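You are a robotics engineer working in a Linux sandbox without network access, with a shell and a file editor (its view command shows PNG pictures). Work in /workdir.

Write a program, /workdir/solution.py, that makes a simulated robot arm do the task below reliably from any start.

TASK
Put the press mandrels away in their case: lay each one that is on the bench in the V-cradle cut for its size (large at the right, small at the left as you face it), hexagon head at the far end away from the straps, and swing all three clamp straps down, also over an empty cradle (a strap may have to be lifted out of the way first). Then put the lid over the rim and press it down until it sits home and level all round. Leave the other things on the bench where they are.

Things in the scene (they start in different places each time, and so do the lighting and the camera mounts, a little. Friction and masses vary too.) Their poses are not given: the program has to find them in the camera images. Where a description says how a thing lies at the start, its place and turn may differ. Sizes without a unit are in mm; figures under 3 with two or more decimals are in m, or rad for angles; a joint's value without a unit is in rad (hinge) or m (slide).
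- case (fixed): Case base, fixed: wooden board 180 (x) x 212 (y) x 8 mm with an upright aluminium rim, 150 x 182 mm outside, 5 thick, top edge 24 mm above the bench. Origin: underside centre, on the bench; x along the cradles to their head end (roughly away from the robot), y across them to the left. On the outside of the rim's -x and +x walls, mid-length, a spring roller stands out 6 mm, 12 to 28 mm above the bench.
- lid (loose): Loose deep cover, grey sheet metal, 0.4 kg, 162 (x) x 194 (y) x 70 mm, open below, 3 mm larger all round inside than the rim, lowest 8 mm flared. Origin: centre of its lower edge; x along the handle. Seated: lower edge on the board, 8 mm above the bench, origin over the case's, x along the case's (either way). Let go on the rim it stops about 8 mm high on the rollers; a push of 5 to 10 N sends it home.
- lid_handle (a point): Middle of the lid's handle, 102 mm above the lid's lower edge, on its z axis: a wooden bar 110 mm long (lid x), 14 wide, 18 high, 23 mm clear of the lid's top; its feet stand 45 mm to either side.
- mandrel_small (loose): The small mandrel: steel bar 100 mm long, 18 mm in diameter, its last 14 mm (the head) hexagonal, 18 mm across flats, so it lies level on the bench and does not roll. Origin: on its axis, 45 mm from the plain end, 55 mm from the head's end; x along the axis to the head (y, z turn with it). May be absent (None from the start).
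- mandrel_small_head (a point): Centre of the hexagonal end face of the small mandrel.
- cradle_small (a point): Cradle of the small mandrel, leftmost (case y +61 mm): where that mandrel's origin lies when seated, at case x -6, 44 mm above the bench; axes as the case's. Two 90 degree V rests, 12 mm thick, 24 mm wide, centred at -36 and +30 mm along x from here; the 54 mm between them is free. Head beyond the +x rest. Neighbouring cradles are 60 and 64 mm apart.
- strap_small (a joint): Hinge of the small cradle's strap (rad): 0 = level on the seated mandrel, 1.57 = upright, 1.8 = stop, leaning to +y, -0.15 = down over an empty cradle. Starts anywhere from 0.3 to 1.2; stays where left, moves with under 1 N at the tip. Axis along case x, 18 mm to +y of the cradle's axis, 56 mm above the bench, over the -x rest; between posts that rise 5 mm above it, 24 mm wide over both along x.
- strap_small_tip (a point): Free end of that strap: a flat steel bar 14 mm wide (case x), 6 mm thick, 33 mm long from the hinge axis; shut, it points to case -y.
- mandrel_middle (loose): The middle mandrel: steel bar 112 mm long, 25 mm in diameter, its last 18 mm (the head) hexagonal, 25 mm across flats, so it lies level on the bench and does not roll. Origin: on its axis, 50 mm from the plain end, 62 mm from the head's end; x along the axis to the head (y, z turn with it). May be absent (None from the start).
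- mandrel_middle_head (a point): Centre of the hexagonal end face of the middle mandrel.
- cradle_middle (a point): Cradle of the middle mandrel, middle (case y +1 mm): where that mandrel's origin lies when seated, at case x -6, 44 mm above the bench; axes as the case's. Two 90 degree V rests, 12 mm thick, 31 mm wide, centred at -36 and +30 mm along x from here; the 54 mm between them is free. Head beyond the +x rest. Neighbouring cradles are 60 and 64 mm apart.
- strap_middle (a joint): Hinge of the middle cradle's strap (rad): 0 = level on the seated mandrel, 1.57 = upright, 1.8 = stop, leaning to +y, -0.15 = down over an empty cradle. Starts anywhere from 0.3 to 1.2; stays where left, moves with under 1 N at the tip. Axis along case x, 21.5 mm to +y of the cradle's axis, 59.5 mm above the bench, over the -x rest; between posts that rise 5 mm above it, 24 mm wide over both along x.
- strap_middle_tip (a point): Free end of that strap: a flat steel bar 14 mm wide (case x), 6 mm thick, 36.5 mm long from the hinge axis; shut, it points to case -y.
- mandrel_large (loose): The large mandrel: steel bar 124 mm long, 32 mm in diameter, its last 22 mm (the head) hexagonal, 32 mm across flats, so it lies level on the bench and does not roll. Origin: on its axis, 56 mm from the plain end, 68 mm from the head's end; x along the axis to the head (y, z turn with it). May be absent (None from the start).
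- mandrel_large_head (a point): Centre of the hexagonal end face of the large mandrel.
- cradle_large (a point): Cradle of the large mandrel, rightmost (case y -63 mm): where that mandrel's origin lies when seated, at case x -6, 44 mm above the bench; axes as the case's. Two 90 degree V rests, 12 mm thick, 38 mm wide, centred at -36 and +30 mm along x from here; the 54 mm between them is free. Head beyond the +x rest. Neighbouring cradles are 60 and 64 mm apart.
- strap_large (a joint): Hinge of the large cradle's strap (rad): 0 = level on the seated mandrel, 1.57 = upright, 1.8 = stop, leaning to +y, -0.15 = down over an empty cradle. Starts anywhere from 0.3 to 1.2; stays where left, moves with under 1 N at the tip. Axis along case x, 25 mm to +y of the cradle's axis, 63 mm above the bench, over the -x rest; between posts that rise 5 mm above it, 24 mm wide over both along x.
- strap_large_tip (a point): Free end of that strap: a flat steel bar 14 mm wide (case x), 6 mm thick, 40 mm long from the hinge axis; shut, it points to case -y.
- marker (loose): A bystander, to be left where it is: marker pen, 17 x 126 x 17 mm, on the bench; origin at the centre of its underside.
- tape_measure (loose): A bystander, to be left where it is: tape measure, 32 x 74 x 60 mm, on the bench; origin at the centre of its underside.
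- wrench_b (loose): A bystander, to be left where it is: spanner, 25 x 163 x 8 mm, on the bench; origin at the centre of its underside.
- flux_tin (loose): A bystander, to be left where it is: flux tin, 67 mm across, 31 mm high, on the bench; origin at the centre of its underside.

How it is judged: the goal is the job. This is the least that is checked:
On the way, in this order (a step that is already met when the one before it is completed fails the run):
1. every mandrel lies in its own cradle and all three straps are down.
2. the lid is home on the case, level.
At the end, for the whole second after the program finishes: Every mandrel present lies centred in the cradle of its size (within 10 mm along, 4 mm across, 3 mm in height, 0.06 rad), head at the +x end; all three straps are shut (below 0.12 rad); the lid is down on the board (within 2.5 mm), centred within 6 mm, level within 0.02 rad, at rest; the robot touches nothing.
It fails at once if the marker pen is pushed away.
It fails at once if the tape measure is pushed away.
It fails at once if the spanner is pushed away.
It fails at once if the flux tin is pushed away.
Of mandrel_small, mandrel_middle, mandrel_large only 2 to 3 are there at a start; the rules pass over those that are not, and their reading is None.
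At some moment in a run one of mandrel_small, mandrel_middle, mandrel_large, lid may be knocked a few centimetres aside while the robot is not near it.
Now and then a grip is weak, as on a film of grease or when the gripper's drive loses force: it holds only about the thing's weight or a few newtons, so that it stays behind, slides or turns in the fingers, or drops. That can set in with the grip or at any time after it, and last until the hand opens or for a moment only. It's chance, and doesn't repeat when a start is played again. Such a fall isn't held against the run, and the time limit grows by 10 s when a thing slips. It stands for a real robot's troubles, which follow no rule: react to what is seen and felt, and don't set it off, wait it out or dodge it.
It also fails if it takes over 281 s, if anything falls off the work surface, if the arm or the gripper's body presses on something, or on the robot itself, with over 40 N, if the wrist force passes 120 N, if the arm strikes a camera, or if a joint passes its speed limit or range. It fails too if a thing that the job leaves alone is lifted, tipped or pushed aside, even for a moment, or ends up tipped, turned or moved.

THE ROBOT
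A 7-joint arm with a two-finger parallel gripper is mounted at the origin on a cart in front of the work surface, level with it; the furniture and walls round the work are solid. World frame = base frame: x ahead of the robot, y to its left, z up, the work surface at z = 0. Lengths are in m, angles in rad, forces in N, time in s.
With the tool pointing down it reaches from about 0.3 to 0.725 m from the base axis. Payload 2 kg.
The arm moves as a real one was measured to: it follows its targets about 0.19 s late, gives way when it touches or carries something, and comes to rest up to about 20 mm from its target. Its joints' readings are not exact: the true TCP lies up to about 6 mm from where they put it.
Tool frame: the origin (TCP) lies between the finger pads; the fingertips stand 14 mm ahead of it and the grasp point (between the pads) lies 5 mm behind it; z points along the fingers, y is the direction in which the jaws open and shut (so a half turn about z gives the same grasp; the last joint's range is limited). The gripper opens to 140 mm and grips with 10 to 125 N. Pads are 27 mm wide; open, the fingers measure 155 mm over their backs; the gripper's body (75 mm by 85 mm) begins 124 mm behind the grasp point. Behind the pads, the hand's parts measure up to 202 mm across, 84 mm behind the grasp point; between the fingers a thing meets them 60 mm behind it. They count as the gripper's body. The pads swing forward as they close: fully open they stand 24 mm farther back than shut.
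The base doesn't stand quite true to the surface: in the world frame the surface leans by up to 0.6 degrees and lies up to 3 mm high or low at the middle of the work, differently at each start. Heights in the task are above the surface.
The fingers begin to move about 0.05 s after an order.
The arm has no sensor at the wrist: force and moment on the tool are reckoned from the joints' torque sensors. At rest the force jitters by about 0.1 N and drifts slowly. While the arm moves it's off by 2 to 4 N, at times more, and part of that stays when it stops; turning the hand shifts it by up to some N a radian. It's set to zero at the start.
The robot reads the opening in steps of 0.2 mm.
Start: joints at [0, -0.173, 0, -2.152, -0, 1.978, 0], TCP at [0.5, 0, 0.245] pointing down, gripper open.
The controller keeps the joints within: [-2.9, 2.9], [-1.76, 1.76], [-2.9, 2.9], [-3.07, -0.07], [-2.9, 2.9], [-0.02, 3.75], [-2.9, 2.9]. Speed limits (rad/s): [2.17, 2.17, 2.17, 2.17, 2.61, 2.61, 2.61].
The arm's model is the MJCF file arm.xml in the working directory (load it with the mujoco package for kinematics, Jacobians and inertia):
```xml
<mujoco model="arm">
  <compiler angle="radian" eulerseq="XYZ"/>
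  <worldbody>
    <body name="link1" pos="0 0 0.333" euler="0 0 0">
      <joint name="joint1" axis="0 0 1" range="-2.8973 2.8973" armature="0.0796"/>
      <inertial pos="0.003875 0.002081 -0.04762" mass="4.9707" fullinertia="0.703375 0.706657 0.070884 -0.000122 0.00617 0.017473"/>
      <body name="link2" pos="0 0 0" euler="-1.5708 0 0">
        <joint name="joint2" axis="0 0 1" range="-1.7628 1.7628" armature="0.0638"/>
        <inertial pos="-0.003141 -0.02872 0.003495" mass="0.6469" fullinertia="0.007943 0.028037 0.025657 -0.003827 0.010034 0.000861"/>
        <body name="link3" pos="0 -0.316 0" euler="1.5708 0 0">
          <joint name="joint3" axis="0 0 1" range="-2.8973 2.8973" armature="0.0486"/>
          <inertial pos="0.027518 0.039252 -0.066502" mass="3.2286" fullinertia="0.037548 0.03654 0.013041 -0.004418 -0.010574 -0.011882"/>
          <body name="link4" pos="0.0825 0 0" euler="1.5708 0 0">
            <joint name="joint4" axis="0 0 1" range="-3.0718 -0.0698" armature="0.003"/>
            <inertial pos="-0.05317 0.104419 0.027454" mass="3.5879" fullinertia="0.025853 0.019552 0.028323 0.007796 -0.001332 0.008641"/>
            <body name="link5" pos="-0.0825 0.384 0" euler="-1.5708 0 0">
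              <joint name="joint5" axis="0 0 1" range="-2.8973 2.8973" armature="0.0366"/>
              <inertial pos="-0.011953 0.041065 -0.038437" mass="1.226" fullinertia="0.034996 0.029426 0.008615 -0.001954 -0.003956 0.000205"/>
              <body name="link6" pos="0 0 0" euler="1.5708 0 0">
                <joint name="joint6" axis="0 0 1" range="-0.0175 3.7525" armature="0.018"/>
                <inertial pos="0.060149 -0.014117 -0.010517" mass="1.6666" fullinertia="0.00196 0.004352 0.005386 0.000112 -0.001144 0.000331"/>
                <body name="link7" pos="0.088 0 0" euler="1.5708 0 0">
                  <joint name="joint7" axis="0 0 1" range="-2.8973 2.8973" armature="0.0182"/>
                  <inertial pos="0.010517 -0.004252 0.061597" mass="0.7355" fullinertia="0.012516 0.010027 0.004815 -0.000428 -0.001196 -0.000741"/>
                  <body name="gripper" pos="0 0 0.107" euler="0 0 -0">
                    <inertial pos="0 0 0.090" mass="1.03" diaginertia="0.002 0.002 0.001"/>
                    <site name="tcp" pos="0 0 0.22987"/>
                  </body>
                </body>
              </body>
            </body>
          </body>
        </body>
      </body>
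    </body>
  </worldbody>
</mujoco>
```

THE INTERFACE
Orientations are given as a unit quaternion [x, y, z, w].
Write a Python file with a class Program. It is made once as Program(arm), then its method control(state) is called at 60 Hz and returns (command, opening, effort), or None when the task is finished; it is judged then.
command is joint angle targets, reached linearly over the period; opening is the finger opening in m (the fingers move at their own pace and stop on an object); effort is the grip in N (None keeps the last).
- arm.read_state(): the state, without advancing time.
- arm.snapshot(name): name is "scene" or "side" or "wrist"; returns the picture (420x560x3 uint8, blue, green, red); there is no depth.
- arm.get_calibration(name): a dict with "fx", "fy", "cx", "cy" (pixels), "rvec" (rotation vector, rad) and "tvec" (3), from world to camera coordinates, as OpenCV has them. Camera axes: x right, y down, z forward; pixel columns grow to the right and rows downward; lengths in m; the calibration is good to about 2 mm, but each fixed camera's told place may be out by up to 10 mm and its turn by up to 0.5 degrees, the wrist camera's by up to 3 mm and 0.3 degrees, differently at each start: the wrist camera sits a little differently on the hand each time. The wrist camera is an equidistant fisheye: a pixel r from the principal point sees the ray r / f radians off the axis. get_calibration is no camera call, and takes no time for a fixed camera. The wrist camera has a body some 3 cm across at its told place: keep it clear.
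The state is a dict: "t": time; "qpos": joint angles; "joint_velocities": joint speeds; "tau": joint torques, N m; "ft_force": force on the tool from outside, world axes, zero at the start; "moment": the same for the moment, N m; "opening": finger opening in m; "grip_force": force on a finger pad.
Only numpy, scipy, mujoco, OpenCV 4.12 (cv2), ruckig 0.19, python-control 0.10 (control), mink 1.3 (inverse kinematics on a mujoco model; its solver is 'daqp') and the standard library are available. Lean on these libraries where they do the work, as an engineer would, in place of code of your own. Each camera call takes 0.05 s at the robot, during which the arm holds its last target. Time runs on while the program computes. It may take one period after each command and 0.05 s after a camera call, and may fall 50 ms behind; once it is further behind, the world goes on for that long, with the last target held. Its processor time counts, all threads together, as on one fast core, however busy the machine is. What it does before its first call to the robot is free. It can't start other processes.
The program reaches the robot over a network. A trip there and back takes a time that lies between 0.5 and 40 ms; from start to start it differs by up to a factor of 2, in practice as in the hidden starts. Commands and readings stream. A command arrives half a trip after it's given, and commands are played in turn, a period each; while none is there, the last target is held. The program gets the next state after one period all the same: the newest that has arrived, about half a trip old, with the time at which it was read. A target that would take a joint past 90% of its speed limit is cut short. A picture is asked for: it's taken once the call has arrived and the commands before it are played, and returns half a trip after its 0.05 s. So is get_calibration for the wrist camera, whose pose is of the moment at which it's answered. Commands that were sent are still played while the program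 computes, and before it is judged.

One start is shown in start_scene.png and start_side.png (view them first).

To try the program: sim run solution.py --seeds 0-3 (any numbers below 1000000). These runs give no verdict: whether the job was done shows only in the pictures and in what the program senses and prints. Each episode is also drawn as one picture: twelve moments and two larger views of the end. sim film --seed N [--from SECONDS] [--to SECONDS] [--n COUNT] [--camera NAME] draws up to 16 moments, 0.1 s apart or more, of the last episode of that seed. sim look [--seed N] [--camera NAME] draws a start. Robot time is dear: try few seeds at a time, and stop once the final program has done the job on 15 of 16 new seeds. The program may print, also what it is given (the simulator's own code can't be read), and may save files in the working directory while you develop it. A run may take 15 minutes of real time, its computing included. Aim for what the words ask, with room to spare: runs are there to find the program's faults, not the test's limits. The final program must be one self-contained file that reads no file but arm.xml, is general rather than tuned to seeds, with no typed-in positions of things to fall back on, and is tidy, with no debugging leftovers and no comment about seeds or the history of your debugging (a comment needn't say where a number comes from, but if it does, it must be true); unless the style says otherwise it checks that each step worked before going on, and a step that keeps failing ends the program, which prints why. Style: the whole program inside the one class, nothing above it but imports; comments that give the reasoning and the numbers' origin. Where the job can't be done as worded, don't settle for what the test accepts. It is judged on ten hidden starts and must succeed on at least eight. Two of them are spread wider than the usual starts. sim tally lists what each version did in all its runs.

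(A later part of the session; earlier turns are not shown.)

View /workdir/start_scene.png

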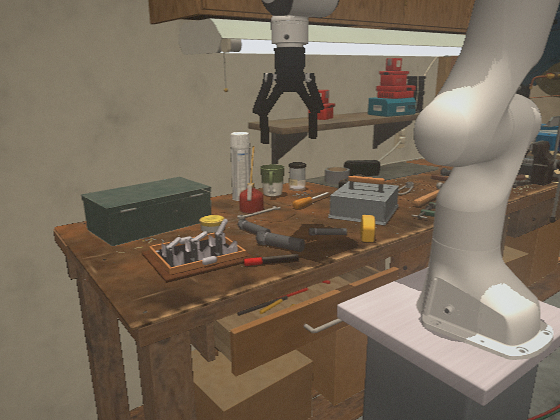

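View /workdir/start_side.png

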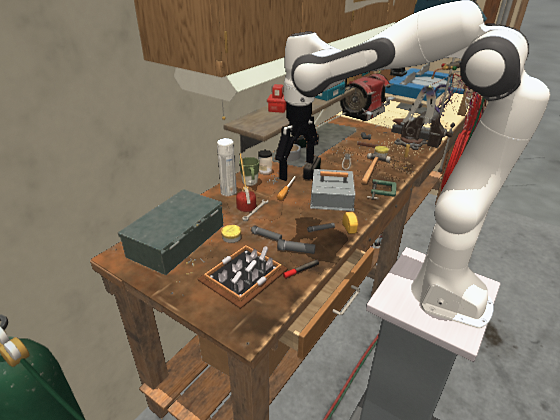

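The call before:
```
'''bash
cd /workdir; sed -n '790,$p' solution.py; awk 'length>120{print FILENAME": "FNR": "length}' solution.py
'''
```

```text

    def find_lid(self, views, area):
        """The lid, flat on the bench or seated; failing that, propped up on something."""
        for heights, tilts in (([0.0], [(0, 0)]), ([0.035, 0.065], [(0, 0), (0.3, 0), (-0.3, 0), (0, 0.3), (0, -0.3)])):
            fits = []
            for height in heights:
                grid = self.plan_grid(area, height + self.LID_TOP)
                plan = self.plan_view(views, grid, self.greyness)
                candidates = self.best_rectangles(plan, grid, self.LID_HALF, 0.02, np.arange(0, np.pi, np.pi / 24), 2)
                for (_, x, y, yaw), turn, tilt in product(candidates, (0, np.pi / 2), tilts):
                    top = self.on_bench(x, y, height + self.LID_TOP, yaw + turn) @ self.frame(rotvec=(*tilt, 0))
                    lean = 0.2 if height else 0.03
                    pose, quality = self.fit(views, top @ self.frame((0, 0, -self.LID_TOP)), self.lid_outline,
                                             (0.03, 0.03, 0.02, lean, lean, 0.2), (24, 12, 6, 3))
                    fits.append((pose, quality * self.handle_shows(views, pose)))
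            pose, quality = max(fits, key=lambda fit: fit[1])
            if quality > 0.6:
                break
        if quality < 0.45:
            return None
        return self.fit(views, pose, self.lid_outline, (0.01, 0.01, 0.01, 0.1, 0.1, 0.1), (4, 3, 3))[0]

    def handle_shows(self, views, pose):
        """The share of the handle's centre line that is wooden, as it should be."""
        line = self.box(np.linspace(-0.045, 0.045, 15), [0], [self.HANDLE_Z])[None]
        samples = [self.sample_points(view, pose, line) for view in views]
        wooden = np.concatenate([maps[seen][:, 0] > self.WOOD for maps, seen in samples])
        return wooden.mean() if len(wooden) else 0.0

    def find_clutter(self, views, area):
        """Points on the tops of whatever is not bare wood in all the views, leaving out the
        mandrels and the case, whose shapes are known. Yellow things (tape measure, flux tin)
        and broad grey ones (the lid) are taken to be tall."""
        grid = self.plan_grid(area, 0.0)
        yellow = self.plan_view(views, grid, lambda m: (m[..., 0] > 0.9) & (m[..., 4] > -0.24)) > 0.9
        red = self.plan_view(views, grid, lambda m: m[..., 4] < -0.8) > 0.4
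        grey = self.plan_view(views, grid, lambda m: m[..., 0] < 0.33) > 0.9
        known = np.all(np.abs(self.apply(np.linalg.inv(self.case), grid)[..., :2]) < (0.095, 0.11), axis=2)
        for name, pose in self.mandrels.items():
            m, local = self.MANDRELS[name], np.abs(self.apply(np.linalg.inv(pose), grid))
            known |= (local[..., 0] < m.length / 2 + 0.012) & (local[..., 1] < m.radius + 0.007)

        def wider_than(mask, cells):
            return cv2.morphologyEx(np.uint8(mask & ~known), cv2.MORPH_OPEN, np.ones((cells, cells), np.uint8))

        height = np.max([0.017 * wider_than(grey | red, 3), 0.06 * wider_than(yellow, 3),
                         self.LID_TOP * wider_than(grey, 17)], axis=0)
        return (grid + height[..., None] * (0, 0, 1))[height > 0]

    def known_obstacles(self, held_name):
        """Points on the tops of the case's parts and of the other mandrels."""
        def span(low, high):
            return np.linspace(low, high, int((high - low) / 0.004) + 2)

        x, y = np.add(self.RIM_INSIDE, 0.003)
        local = [self.box(span(-x, x), (-y, y), [self.RIM_TOP]), self.box((-x, x), span(-y, y), [self.RIM_TOP]),
                 self.box((-0.081, -0.07, 0.07, 0.081), span(-0.016, 0.016), [0.028])]
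        points = [np.reshape(self.snags, (-1, 3))]
        for name, m in self.MANDRELS.items():
            axis, length = self.hinge(name)
            across = m.cradle_y + span(-m.rest_width / 2, m.rest_width / 2)
            local += [self.box(rest + span(-0.006, 0.006), across, [self.SEAT_Z]) for rest in self.REST_X]
            local.append(axis + self.box(span(-0.012, 0.012), (-0.005, 0.005), [0.005]))
            points.append(self.apply(self.strap_frame(name, self.straps[name]),
                                     self.box((-0.007, 0.007), span(-length, 0), [0.003])))
            if name != held_name and name in self.mandrels:
                back = self.box(span(-m.length / 2, m.length / 2), (-m.radius, 0, m.radius), [0.7 * m.radius])
                points.append(self.apply(self.mandrels[name], back))
        return np.vstack(points + [self.apply(self.case, np.vstack(local))])

    def around(self, pose, radius):
        x, y = pose[:2, 3]
        return x - radius, x + radius, y - radius, y + radius

    def survey(self):
        """Pictures of the whole bench from the start height, beginning on the nearer side."""
        self.overview = []
        for y in sorted((-0.24, 0.0, 0.24), reverse=bool(self.hand[1] > 0.1)):
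            self.overview.append((yield from self.look_with([0.52, y, 0.24, 0, 0, 0])))

    def learn_scene(self):
        yield from self.survey()
        case = self.find_case(self.overview)
        if case is None:
            raise RuntimeError("the case is nowhere to be seen")
        self.case = self.frame((*case[:2, 3], 0), (0, 0, self.yaw_of(case)))
        # Turning and tilting the hand over the case separates the mount's errors from the joints'.
        views = []
        for point, turn, tilt in (((0.03, -0.04, 0.15), -1.5, (0, 0)), ((0.0, 0.0, 0.15), 0, (0, -0.25)),
                                  ((0.03, 0.0, 0.14), 0, (-0.2, 0)), ((0.0, 0.03, 0.14), 1.5, (0, 0))):
            views.append((yield from self.look_with(np.r_[self.hand_at(self.case, point, turn)[:4], tilt])))
        if self.calibrate(views + self.overview) < 0.5:
            raise RuntimeError("the pictures of the case do not agree with each other")
        self.straps = {name: self.read_strap(views, name) for name in self.MANDRELS}
        self.lid = self.find_lid(self.overview, self.BENCH)
        self.mandrels = self.find_mandrels(self.overview, self.BENCH)
        self.clutter = self.find_clutter(self.overview, self.BENCH)
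        self.say(f"mandrels on the bench: {', '.join(self.mandrels)}")

    def inspect_case(self):
        """Reads the straps and the cradles. The two viewpoints differ along the cradles, which
        shows the straps in profile, and across them, which gives the mandrels' heights."""
        views = yield from self.look_from(self.case, self.yaw_of(self.case), ((0.0, -0.035), (-0.11, 0.045)))
        self.straps = {name: self.read_strap(views, name) for name in self.MANDRELS}
        self.seated = {name for name in self.mandrels if self.lies_home(views, name)}
        self.mandrels.update({name: self.seat(name) for name in self.seated})

    def lies_home(self, views, name):
        """Across and in height the V takes a mandrel in: it is either home or far off. Along the
        cradle it stays wherever it is put. Of the 10 mm allowed there it gets 6, and 8.5 once
        accepted, so that a borderline reading cannot send the work back and forth."""
        seat, along = self.seat(name), 0.0085 if name in self.seated else 0.006
        pose, quality = self.fit_mandrel(views, name, seat, (0.005, 0.002, 0.0015, 1e-6, 0.015, 0.02), 0.012)
        off = np.linalg.inv(seat) @ pose
        return quality > 0.5 and np.all(np.abs(off[:3, 3]) < (along, 0.003, 0.004)) and off[0, 0] > np.cos(0.05)

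    def near_case(self, pose, margin):
        local = self.apply(np.linalg.inv(self.case), pose[:3, 3])
        return np.all(np.abs(local[:2]) < np.add(self.RIM_INSIDE, margin))

    # ================================================================== straps

    def lift_strap(self, name):
        """Pinches the strap's sides near its tip, lightly, and leads it round the hinge."""
        axis, length = self.hinge(name)

        def hand(angle, lift=0.0):
            arm = length - 0.008
            point = axis + (0, -arm * np.cos(angle), arm * np.sin(angle) + self.TIP - 0.007 + lift)
            return self.hand_at(self.case, point, np.pi / 2)

        start = self.straps[name]
        self.opening = 0.034
        yield from self.travel(self.above(hand(start), self.TRAVEL_Z))
        yield from self.fingers(0.034)
        yield from self.move(hand(start, 0.02), 0.15)
        yield from self.settle(0.002)
        if not (yield from self.feel(hand(start), 6, 0.05)):
            yield from self.fingers(0.0, 10)
            if abs(self.state["opening"] - self.STRAP_WIDTH) < 0.004:
                for angle in np.arange(start + 0.2, self.STRAP_OPEN, 0.2):
                    yield from self.move(hand(angle), 0.04, blend=0.003)
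                # Friction at the pads holds the soft arm some 10 mm back: pull until it arrives.
                end, left = hand(self.STRAP_OPEN), self.case[:3, 1]
                yield from self.move(end + np.r_[0.03 * left, 0, 0, 0], 0.03,
                                     until=lambda: (self.tool()[:3, 3] - end[:3]) @ left > -0.002)
            yield from self.fingers(0.034)
        self.touching = False
        yield from self.move(self.above(self.hand, self.TRAVEL_Z), 0.15)

    def open_straps(self, names):
        for attempt in range(5):
            # From the left, so that no strap already leans towards the fingers.
            low = [name for name in self.MANDRELS if name in names and self.straps[name] < self.STRAP_CLEAR]
            if not low:
                return
            if attempt == 4:
                raise RuntimeError(f"the strap of the {low[0]} cradle will not stay up")
            for name in low:
                yield from self.lift_strap(name)
            yield from self.inspect_case()

    def press_strap(self, name):
        """Sweeps the strap over with the shut fingers and presses it down. Returns the angle
        that follows from the height at which the fingers stopped."""
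        axis, length = self.hinge(name)
        lever = length - 0.012

        def hand(y, z):
            return self.hand_at(self.case, axis + (0, y, z + self.TIP))

        self.opening = 0.0
        yield from self.travel(self.above(hand(0.027, 0), self.TRAVEL_Z))
        yield from self.fingers(0.0, 40)
        yield from self.move(hand(0.027, 0.02), 0.15, blend=0.002)
        yield from self.move(hand(-lever, 0.018), 0.06)
        yield from self.settle(0.002)
        yield from self.feel(hand(-lever, -0.018), 6)
        yield from self.wait(0.15)
        height = self.apply(np.linalg.inv(self.case), self.tool()[:3, 3])[2] - self.TIP - axis[2] - 0.003
        yield from self.move(hand(-lever, 0.02), 0.1, blend=0.01)
        self.touching = False
        return np.arctan2(height, lever)

    def shut_straps(self):
        # From the right, so that the fingers never end a sweep against an upright strap.
        todo, excess = list(self.MANDRELS)[::-1], {}
        for _ in range(3):
            for name in todo:
                excess[name] = (yield from self.press_strap(name)) - (0.0 if name in self.seated else -0.15)
            yield from self.inspect_case()
            # The case's height is known to about 2 mm, or 0.1 rad here. That error is common
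            # to the three straps, so each is held to the one that went down furthest.
            limit = np.clip(min(excess.values()), -0.1, 0.1) + 0.1
            todo = [name for name in excess if excess[name] > limit or self.straps[name] > self.STRAP_SEEN_DOWN]
            if not todo or self.seated != set(self.mandrels):
                return
        raise RuntimeError(f"the strap of the {todo[0]} cradle will not go down")

    # ================================================================== carrying

    def grip(self, width):
        """Closes on a thing; says whether it is there and the fingers press as hard as told."""
        yield from self.fingers(0.0, self.GRIP, 0.08)
        self.grip_width, self.last_hold = self.state["opening"], self.tool()
        return -0.009 < self.grip_width - width < 0.001 and self.state["grip_force"] > self.GRIP / 2

    def lost(self):
        """Whether the fingers have closed on air. Until then, remembers where the hand is."""
        if self.state["opening"] < self.grip_width - 0.005:
            return True
        self.last_hold = self.tool()
        return False

    def lift(self, weight, z):
        """Rises out of contact with `weight` in hand; returns True if the thing was lost."""
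        self.load, until = weight, self.lost if weight else None
        lost = yield from self.move(self.hand + (0, 0, 0.015, 0, 0, 0), 0.1, 0.005, until)
        self.touching = False
        return lost or (yield from self.move(self.above(self.hand, max(z, self.hand[2])), 0.18, until=until))

    def release(self, opening, z):
        """Lets go slowly, with the pressure taken off so that the arm does not spring."""
        self.load = 0.0
        yield from self.ease_off(0.0)
        yield from self.fingers(opening, speed=0.05)
        yield from self.lift(0.0, z)

    def note_drop(self, what, held, z):
        """Rises with the empty hand; returns where the thing was when it left the fingers."""
        self.say(f"the {what} slipped out of the fingers")
        yield from self.lift(0.0, z)
        return self.last_hold @ held

    # ================================================================== mandrels

    def locate_mandrel(self, name):
        """A close look just before the grasp, since things get knocked about and dropped. If
        the mandrel is not near its last place, tries the whole bench, then the case."""
        for attempt in range(5):
            last = self.mandrels[name]
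            in_case = self.near_case(last, 0.06)
            yaw = self.yaw_of(self.case if in_case else last)
            views = yield from self.look_from(last, yaw, ((-0.03, 0.07), (-0.06, -0.01)))
            found = self.find_mandrels(views, self.around(last, 0.17))
            self.mandrels.update({other: found[other] for other in found
                                  if other in self.mandrels and other not in self.seated})
            pose = found.get(name)
            if pose is None or self.near_case(pose, 0.06):
                views += yield from self.look_from(last, yaw, ((0.03, -0.05),))
                fallen = self.find_fallen(views, name, last)
                pose = pose if fallen is None else fallen
            if pose is not None:
                self.mandrels[name] = pose
                if np.linalg.norm(pose[:2, 3] - last[:2, 3]) < 0.08:
                    return views
            else:
                yield from self.survey()
                elsewhere = self.case @ self.frame((0, 0.04 * (-1) ** attempt, self.SEAT_Z))
                self.mandrels[name] = self.find_mandrels(self.overview, self.BENCH).get(name, elsewhere)
        raise RuntimeError(f"the {name} mandrel is nowhere to be seen")

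    def plan_grasp(self, name, views):
        """The frame to grasp in and the opening: at the centre of mass and square to the bar if
        there is room; else narrower, leaning sideways or further along, as little as will do."""
< truncated lines 266-328 >
...outline(name),
                                 (0.01, 0.001, 0.001, 1e-6, 0.02, 0.005), (8, 4, 3), name)
        if quality < 0.45 and not self.lost():
            self.say(f"the {name} mandrel has turned in the fingers")
            return None
        # One view tells a slide along the bar to about 3 mm, but little about height and pitch.
        slide = (np.linalg.inv(expected) @ pose)[0, 3]
        return held @ self.frame((slide, 0, 0)) if abs(slide) > 0.004 else held

    def hand_for_cradle(self, name, held):
        """Where the hand seats a mandrel, or None if it cannot with this hold.

        The rests begin 30 mm behind the task's origin of the seat and 24 mm ahead of it. The
        mandrel goes up to 3 mm off its seat to keep the pads 6 mm from both (4 mm will do),
        and a little to the right, away from the hinge posts.
        """
        if held is None or abs(held[2, 0]) > 0.2:
            return None
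        pads = self.MANDRELS[name].middle + np.linalg.inv(held)[0, 3]
        shift = np.clip(np.clip(pads, -0.0105, 0.0045) - pads, -0.003, 0.003)
        seat = self.seat(name) @ self.frame((shift, -0.0005, 0), (np.pi * (held[2, 2] > 0), 0, 0))
        hand = self.hand_pose(seat @ np.linalg.inv(held))
        return hand if -0.0125 < pads + shift < 0.0065 and self.can_turn_to(hand) else None

    def hand_for_bench(self, name):
        """The hand over the emptiest place in the middle of the bench, to lay a mandrel along y."""
        tree = KDTree(np.vstack([self.clutter, self.known_obstacles(name)])[:, :2])
        spots = self.box(np.arange(0.38, 0.55, 0.01), np.arange(-0.16, 0.17, 0.01), [0])[:, :2]
        room = np.min([tree.query(spots + (0, y))[0] for y in np.linspace(-0.06, 0.06, 7)], axis=0)
        x, y = spots[room.argmax()]
        return self.hand_at(self.on_bench(x, y, self.TIP, np.pi / 2))

    def carry_mandrel(self, name, held):
        """Takes a gripped mandrel to its cradle or, if this hold will not do for that, lays it
        on the bench for a new grasp. Returns False if it is lost on the way."""
        m = self.MANDRELS[name]
        if (yield from self.lift(m.weight, self.TRAVEL_Z)):
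            return False
        held = yield from self.check_hold(name, held)
        goal = self.hand_for_cradle(name, held) if self.straps[name] >= self.STRAP_CLEAR else None
        if goal is not None:
            # The second look is taken just over the cradle, where a fall does least harm.
            if ((yield from self.travel(self.above(goal, self.TRAVEL_Z), self.lost))
                    or (yield from self.move(goal + (0, 0, 0.02, 0, 0, 0), 0.12, until=self.lost))):
                return False
            goal = self.hand_for_cradle(name, (yield from self.check_hold(name, held)))
        if goal is not None:
            self.mandrels[name], careful = self.seat(name), 0.014
        else:
            # A mandrel that has turned may hang down by half its length.
            goal, careful = self.hand_for_bench(name), 0.06
            self.mandrels[name] = self.hand_matrix(goal) @ self.frame(rotvec=(np.pi, 0, 0))
            if (yield from self.travel(self.above(goal, self.TRAVEL_Z), self.lost)):
                return False
        if (yield from self.move(goal + (0, 0, careful, 0, 0, 0), 0.1, until=self.lost)):
            return False
        yield from self.settle()
        yield from self.feel(goal - (0, 0, 0.025, 0, 0, 0), m.weight + 2.5, until=self.lost)
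        if self.lost():
            return False
        yield from self.release(2 * m.radius + 0.014, self.TRAVEL_Z)
        return True

    def stow_mandrel(self, name):
        views = yield from self.locate_mandrel(name)
        from_case = self.near_case(self.mandrels[name], 0.06)
        held = yield from self.pick_mandrel(name, views)
        if held is not None and not (yield from self.carry_mandrel(name, held)):
            self.mandrels[name] = yield from self.note_drop(f"{name} mandrel", held, self.TRAVEL_Z)
        if from_case or self.near_case(self.mandrels[name], 0.1):
            yield from self.inspect_case()

    def stow_mandrels(self):
        tries = dict.fromkeys(self.MANDRELS, 0)
        while todo := [name for name in self.MANDRELS if name in self.mandrels and name not in self.seated]:
            # One that has fallen into the case is in the way of everything else. Otherwise
            # the far cradle comes first, so that nothing is carried over a seated mandrel.
            strays = [name for name in todo if self.near_case(self.mandrels[name], 0.03)]
            name = min(strays, key=tries.get) if strays else todo[0]
            tries[name] += 1
            if tries[name] > 7:
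                raise RuntimeError(f"the {name} mandrel will not go into its cradle")
            if not strays:
                yield from self.open_straps(todo)
            yield from self.stow_mandrel(name)
            if name in self.seated:
                self.say(f"the {name} mandrel is in its cradle")

    def fill_case(self):
        """Every mandrel in its cradle and all straps down, as seen in one and the same look."""
        for _ in range(3):
            yield from self.stow_mandrels()
            if len(self.mandrels) < len(self.MANDRELS):
                # A mandrel may really be absent, or it may have been missed: look once more.
                yield from self.survey()
                self.mandrels = self.find_mandrels(self.overview, self.BENCH) | self.mandrels
                yield from self.stow_mandrels()
            if len(self.mandrels) < 2:
                raise RuntimeError("fewer than two mandrels can be found")
            yield from self.shut_straps()
            if self.seated == set(self.mandrels):
                return
        raise RuntimeError("the mandrels do not stay in their cradles")

    # ================================================================== lid

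    def locate_lid(self):
        """A close look at the lid. Its x is taken the way that is nearer to the case's."""
        def forward(pose):
            backward = abs(self.wrap(self.yaw_of(pose) - self.yaw_of(self.case))) > np.pi / 2
            return pose @ self.frame(rotvec=(0, 0, np.pi * backward))

        for _ in range(4):
            if self.lid is None:
                yield from self.survey()
                self.lid = self.find_lid(self.overview, self.BENCH)
            if self.lid is not None:
                last = forward(self.lid)
                views = yield from self.look_from(last, self.yaw_of(last), ((-0.02, 0.07), (-0.05, -0.02)), 0.22)
                self.lid = self.find_lid(views, self.around(last, 0.25))
            if self.lid is not None and np.linalg.norm(self.lid[:2, 3] - last[:2, 3]) < 0.08:
                self.lid = forward(self.lid)
                return
        raise RuntimeError("the lid is nowhere to be seen with its handle up")

    def pick_lid(self):
        """Returns the lid's pose in the hand, or None if the grasp did not come off."""
        # The fingertips reach 13 mm below the bar and stay 10 mm off the lid's top.
        # If the hand will have to lean away from the cabinet over the case, it takes hold leaning.
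        lean = self.overreach(self.hand_at(self.case, (0, 0, self.HANDLE_Z))) / self.WRIST_BACK
        grasp = self.hand_at(self.lid @ self.frame((0, 0, self.HANDLE_Z - 0.008), (0, -lean, 0)))
        grasp = self.above(grasp, grasp[2])
        start = self.hand_pose(self.hand_matrix(grasp) @ self.frame((0, 0, -0.045)))
        self.opening = 0.045
        yield from self.travel(self.above(start, max(start[2], 0.18)))
        yield from self.move(self.above(start, start[2]), 0.15)
        yield from self.settle(0.002)
        yield from self.feel(grasp, 8, 0.05)
        yield from self.wait(0.2)
        if (yield from self.grip(self.HANDLE_WIDTH)):
            held = np.linalg.inv(self.tool()) @ self.lid
            # The pads centre the bar and square it up, leaving it only its pitch.
            handle = self.apply(held, (0, 0, self.HANDLE_Z)) * (1, 0, 1)
            return (self.frame(handle, (0, np.arctan2(-held[2, 0], held[0, 0]), 0))
                    @ self.frame(rotvec=(np.pi, 0, 0)) @ self.frame((0, 0, -self.HANDLE_Z)))
        self.say("no firm hold on the lid")
        yield from self.fingers(0.045, speed=0.05)
        yield from self.lift(0.0, 0.2)
        return None

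    def hand_for_lid(self, held, goal, height):
        hand = self.hand_pose(goal @ self.frame((0, 0, height)) @ np.linalg.inv(held))
        return self.above(hand, hand[2])

    def carry_lid(self, held, goal):
        """Takes the gripped lid to 95 mm above `goal`, where its edge passes well over the hinge
        posts and the tape measure. Returns a picture from there, or None if the lid is lost."""
        hand = self.hand_for_lid(held, goal, 0.095)
        if (yield from self.travel(hand, self.lost)):
            return None
        view = yield from self.look()
        return None if self.lost() else view

    def lower_lid(self, held, goal, push):
        """Lowers the lid onto `goal` and pushes. Returns False if it is lost on the way."""
        view = yield from self.carry_lid(held, goal)
        if view is None:
            return False
        # Only 3 mm are to spare round the rim, so go by how the lid now hangs in the fingers.
        pose, quality = self.fit([view], self.fk(view.q) @ held, self.lid_outline,
                                 (0.01, 0.002, 0.005, 0.01, 0.04, 0.01), (20, 8, 3))
        if quality > 0.4:
            held = np.linalg.inv(self.fk(view.q)) @ pose
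        for height in (0.085, 0.03):
            if (yield from self.move(self.hand_for_lid(held, goal, height), 0.08, until=self.lost)):
                return False
        yield from self.settle()
        yield from self.feel(self.hand - (0, 0, 0.065, 0, 0, 0), self.LID_WEIGHT + push, until=self.lost)
        yield from self.wait(0.2)
        if self.lost():
            return False
        yield from self.release(0.045, 0.2)
        self.lid = goal
        return True

    def contents_in_order(self, view):
        return (all(self.lies_home([view], name) for name in self.mandrels)
                and all(self.read_strap([view], name) < self.STRAP_SEEN_DOWN for name in self.MANDRELS))

    def move_lid(self, onto_case):
        """Puts the lid on the case or back at its place. Returns True if it was pushed onto the case."""
        held = yield from self.pick_lid()
        if held is None:
            return False
        # A lid that lay aslant on the case must rise further before its low edge is clear.
        clear = self.hand[2] + 0.1 + 0.08 * np.hypot(*self.lid[:2, 2]) - max(self.lid[2, 3], 0) / 2
        holding = not (yield from self.lift(self.LID_WEIGHT, clear))
        if holding and onto_case and self.alarms < 2:
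            # Something may have been knocked while the hand was away. From beside the case the
            # camera sees past the lid's edge. After two alarms the close inspection alone counts.
            beside = self.case @ self.frame((-0.03, -0.245, 0.01))
            beside[0, 3] = min(beside[0, 3], self.CABINET[0] - self.WRIST_RADIUS)
            view = yield from self.carry_lid(held, beside)
            holding = view is not None
            if holding and not self.contents_in_order(view):
                self.say("something in the case seems to have moved: putting the lid back")
                self.alarms, self.contents_checked, onto_case = self.alarms + 1, False, False
        # The push is twice the 10 N that the rollers may need.
        goal, push = (self.case @ self.frame((0, 0, self.BOARD_TOP)), 20) if onto_case else (self.parking, 2)
        if holding and (yield from self.lower_lid(held, goal, push)):
            return onto_case
        self.lid = yield from self.note_drop("lid", held, 0.22)
        # Falling from higher than the seats, its edge may have struck a mandrel.
        if self.near_case(self.lid, 0.1) and self.lid[2, 3] > self.SEAT_Z:
            self.contents_checked = False
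        return False

    def press_lid(self):
        """Pushes on the handle with the shut fingers, towards its higher end."""
        rise = (np.linalg.inv(self.case) @ self.lid)[2, 0]
        top = (np.clip(rise, -0.04, 0.04), 0, self.HANDLE_Z + 0.009 + self.TIP)
        hand = self.hand_at(self.frame(self.apply(self.lid, top), (0, 0, self.yaw_of(self.lid))))
        self.opening = 0.0
        yield from self.travel(self.above(hand, 0.18))
        yield from self.move(self.above(hand, hand[2] + 0.012), 0.1)
        yield from self.settle(0.002)
        yield from self.feel(self.hand - (0, 0, 0.06, 0, 0, 0), 22)
        yield from self.wait(0.2)
        yield from self.ease_off(0.002)
        yield from self.lift(0.0, 0.2)

    def close_case(self):
        pushes = 0
        for _ in range(10):
            yield from self.locate_lid()
            if self.parking is None:
                self.parking = self.on_bench(*self.lid[:2, 3], 0, self.yaw_of(self.lid))
            off = np.linalg.inv(self.case) @ self.lid
            height, tilt = off[2, 3] - self.BOARD_TOP, np.hypot(*off[:2, 2])
            over_rim = np.hypot(*off[:2, 3]) < 0.008 and abs(self.yaw_of(off)) < 0.07 and height < 0.016
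            # Taking a fallen lid off to check under it needs some 55 s, which may not be left.
            may_stay = over_rim and (self.contents_checked or self.state["t"] > self.TIME_LIMIT - 70)
            # Caught on one roller the lid is 4 mm high and 0.05 rad aslant. After three firm
            # pushes, a reading that is out by no more than the camera's own error will do.
            slack = 1.5 if pushes >= 3 else 1.0
            if may_stay and pushes and height < 0.002 * slack and tilt < 0.016 * slack:
                self.say(f"the lid is home: {1e3 * height:.1f} mm high, {tilt:.3f} rad aslant")
                return
            if may_stay and pushes < 4:
                pushes += 1
                yield from self.press_lid()
            elif self.near_case(self.lid, 0.11):
                # It has come down on the contents, or will not seat: take it off and look.
                pushes, self.contents_checked = 0, False
                yield from self.move_lid(onto_case=False)
            elif self.contents_checked:
                pushes = int((yield from self.move_lid(onto_case=True)))
            if not self.contents_checked and not self.near_case(self.lid, 0.11):
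                yield from self.inspect_case()
                if self.seated != set(self.mandrels) or max(self.straps.values()) > self.STRAP_SEEN_DOWN:
                    yield from self.fill_case()
                self.contents_checked = True
        raise RuntimeError("the lid will not go home")

    def run(self):
        yield from self.learn_scene()
        yield from self.fill_case()
        yield from self.close_case()
```

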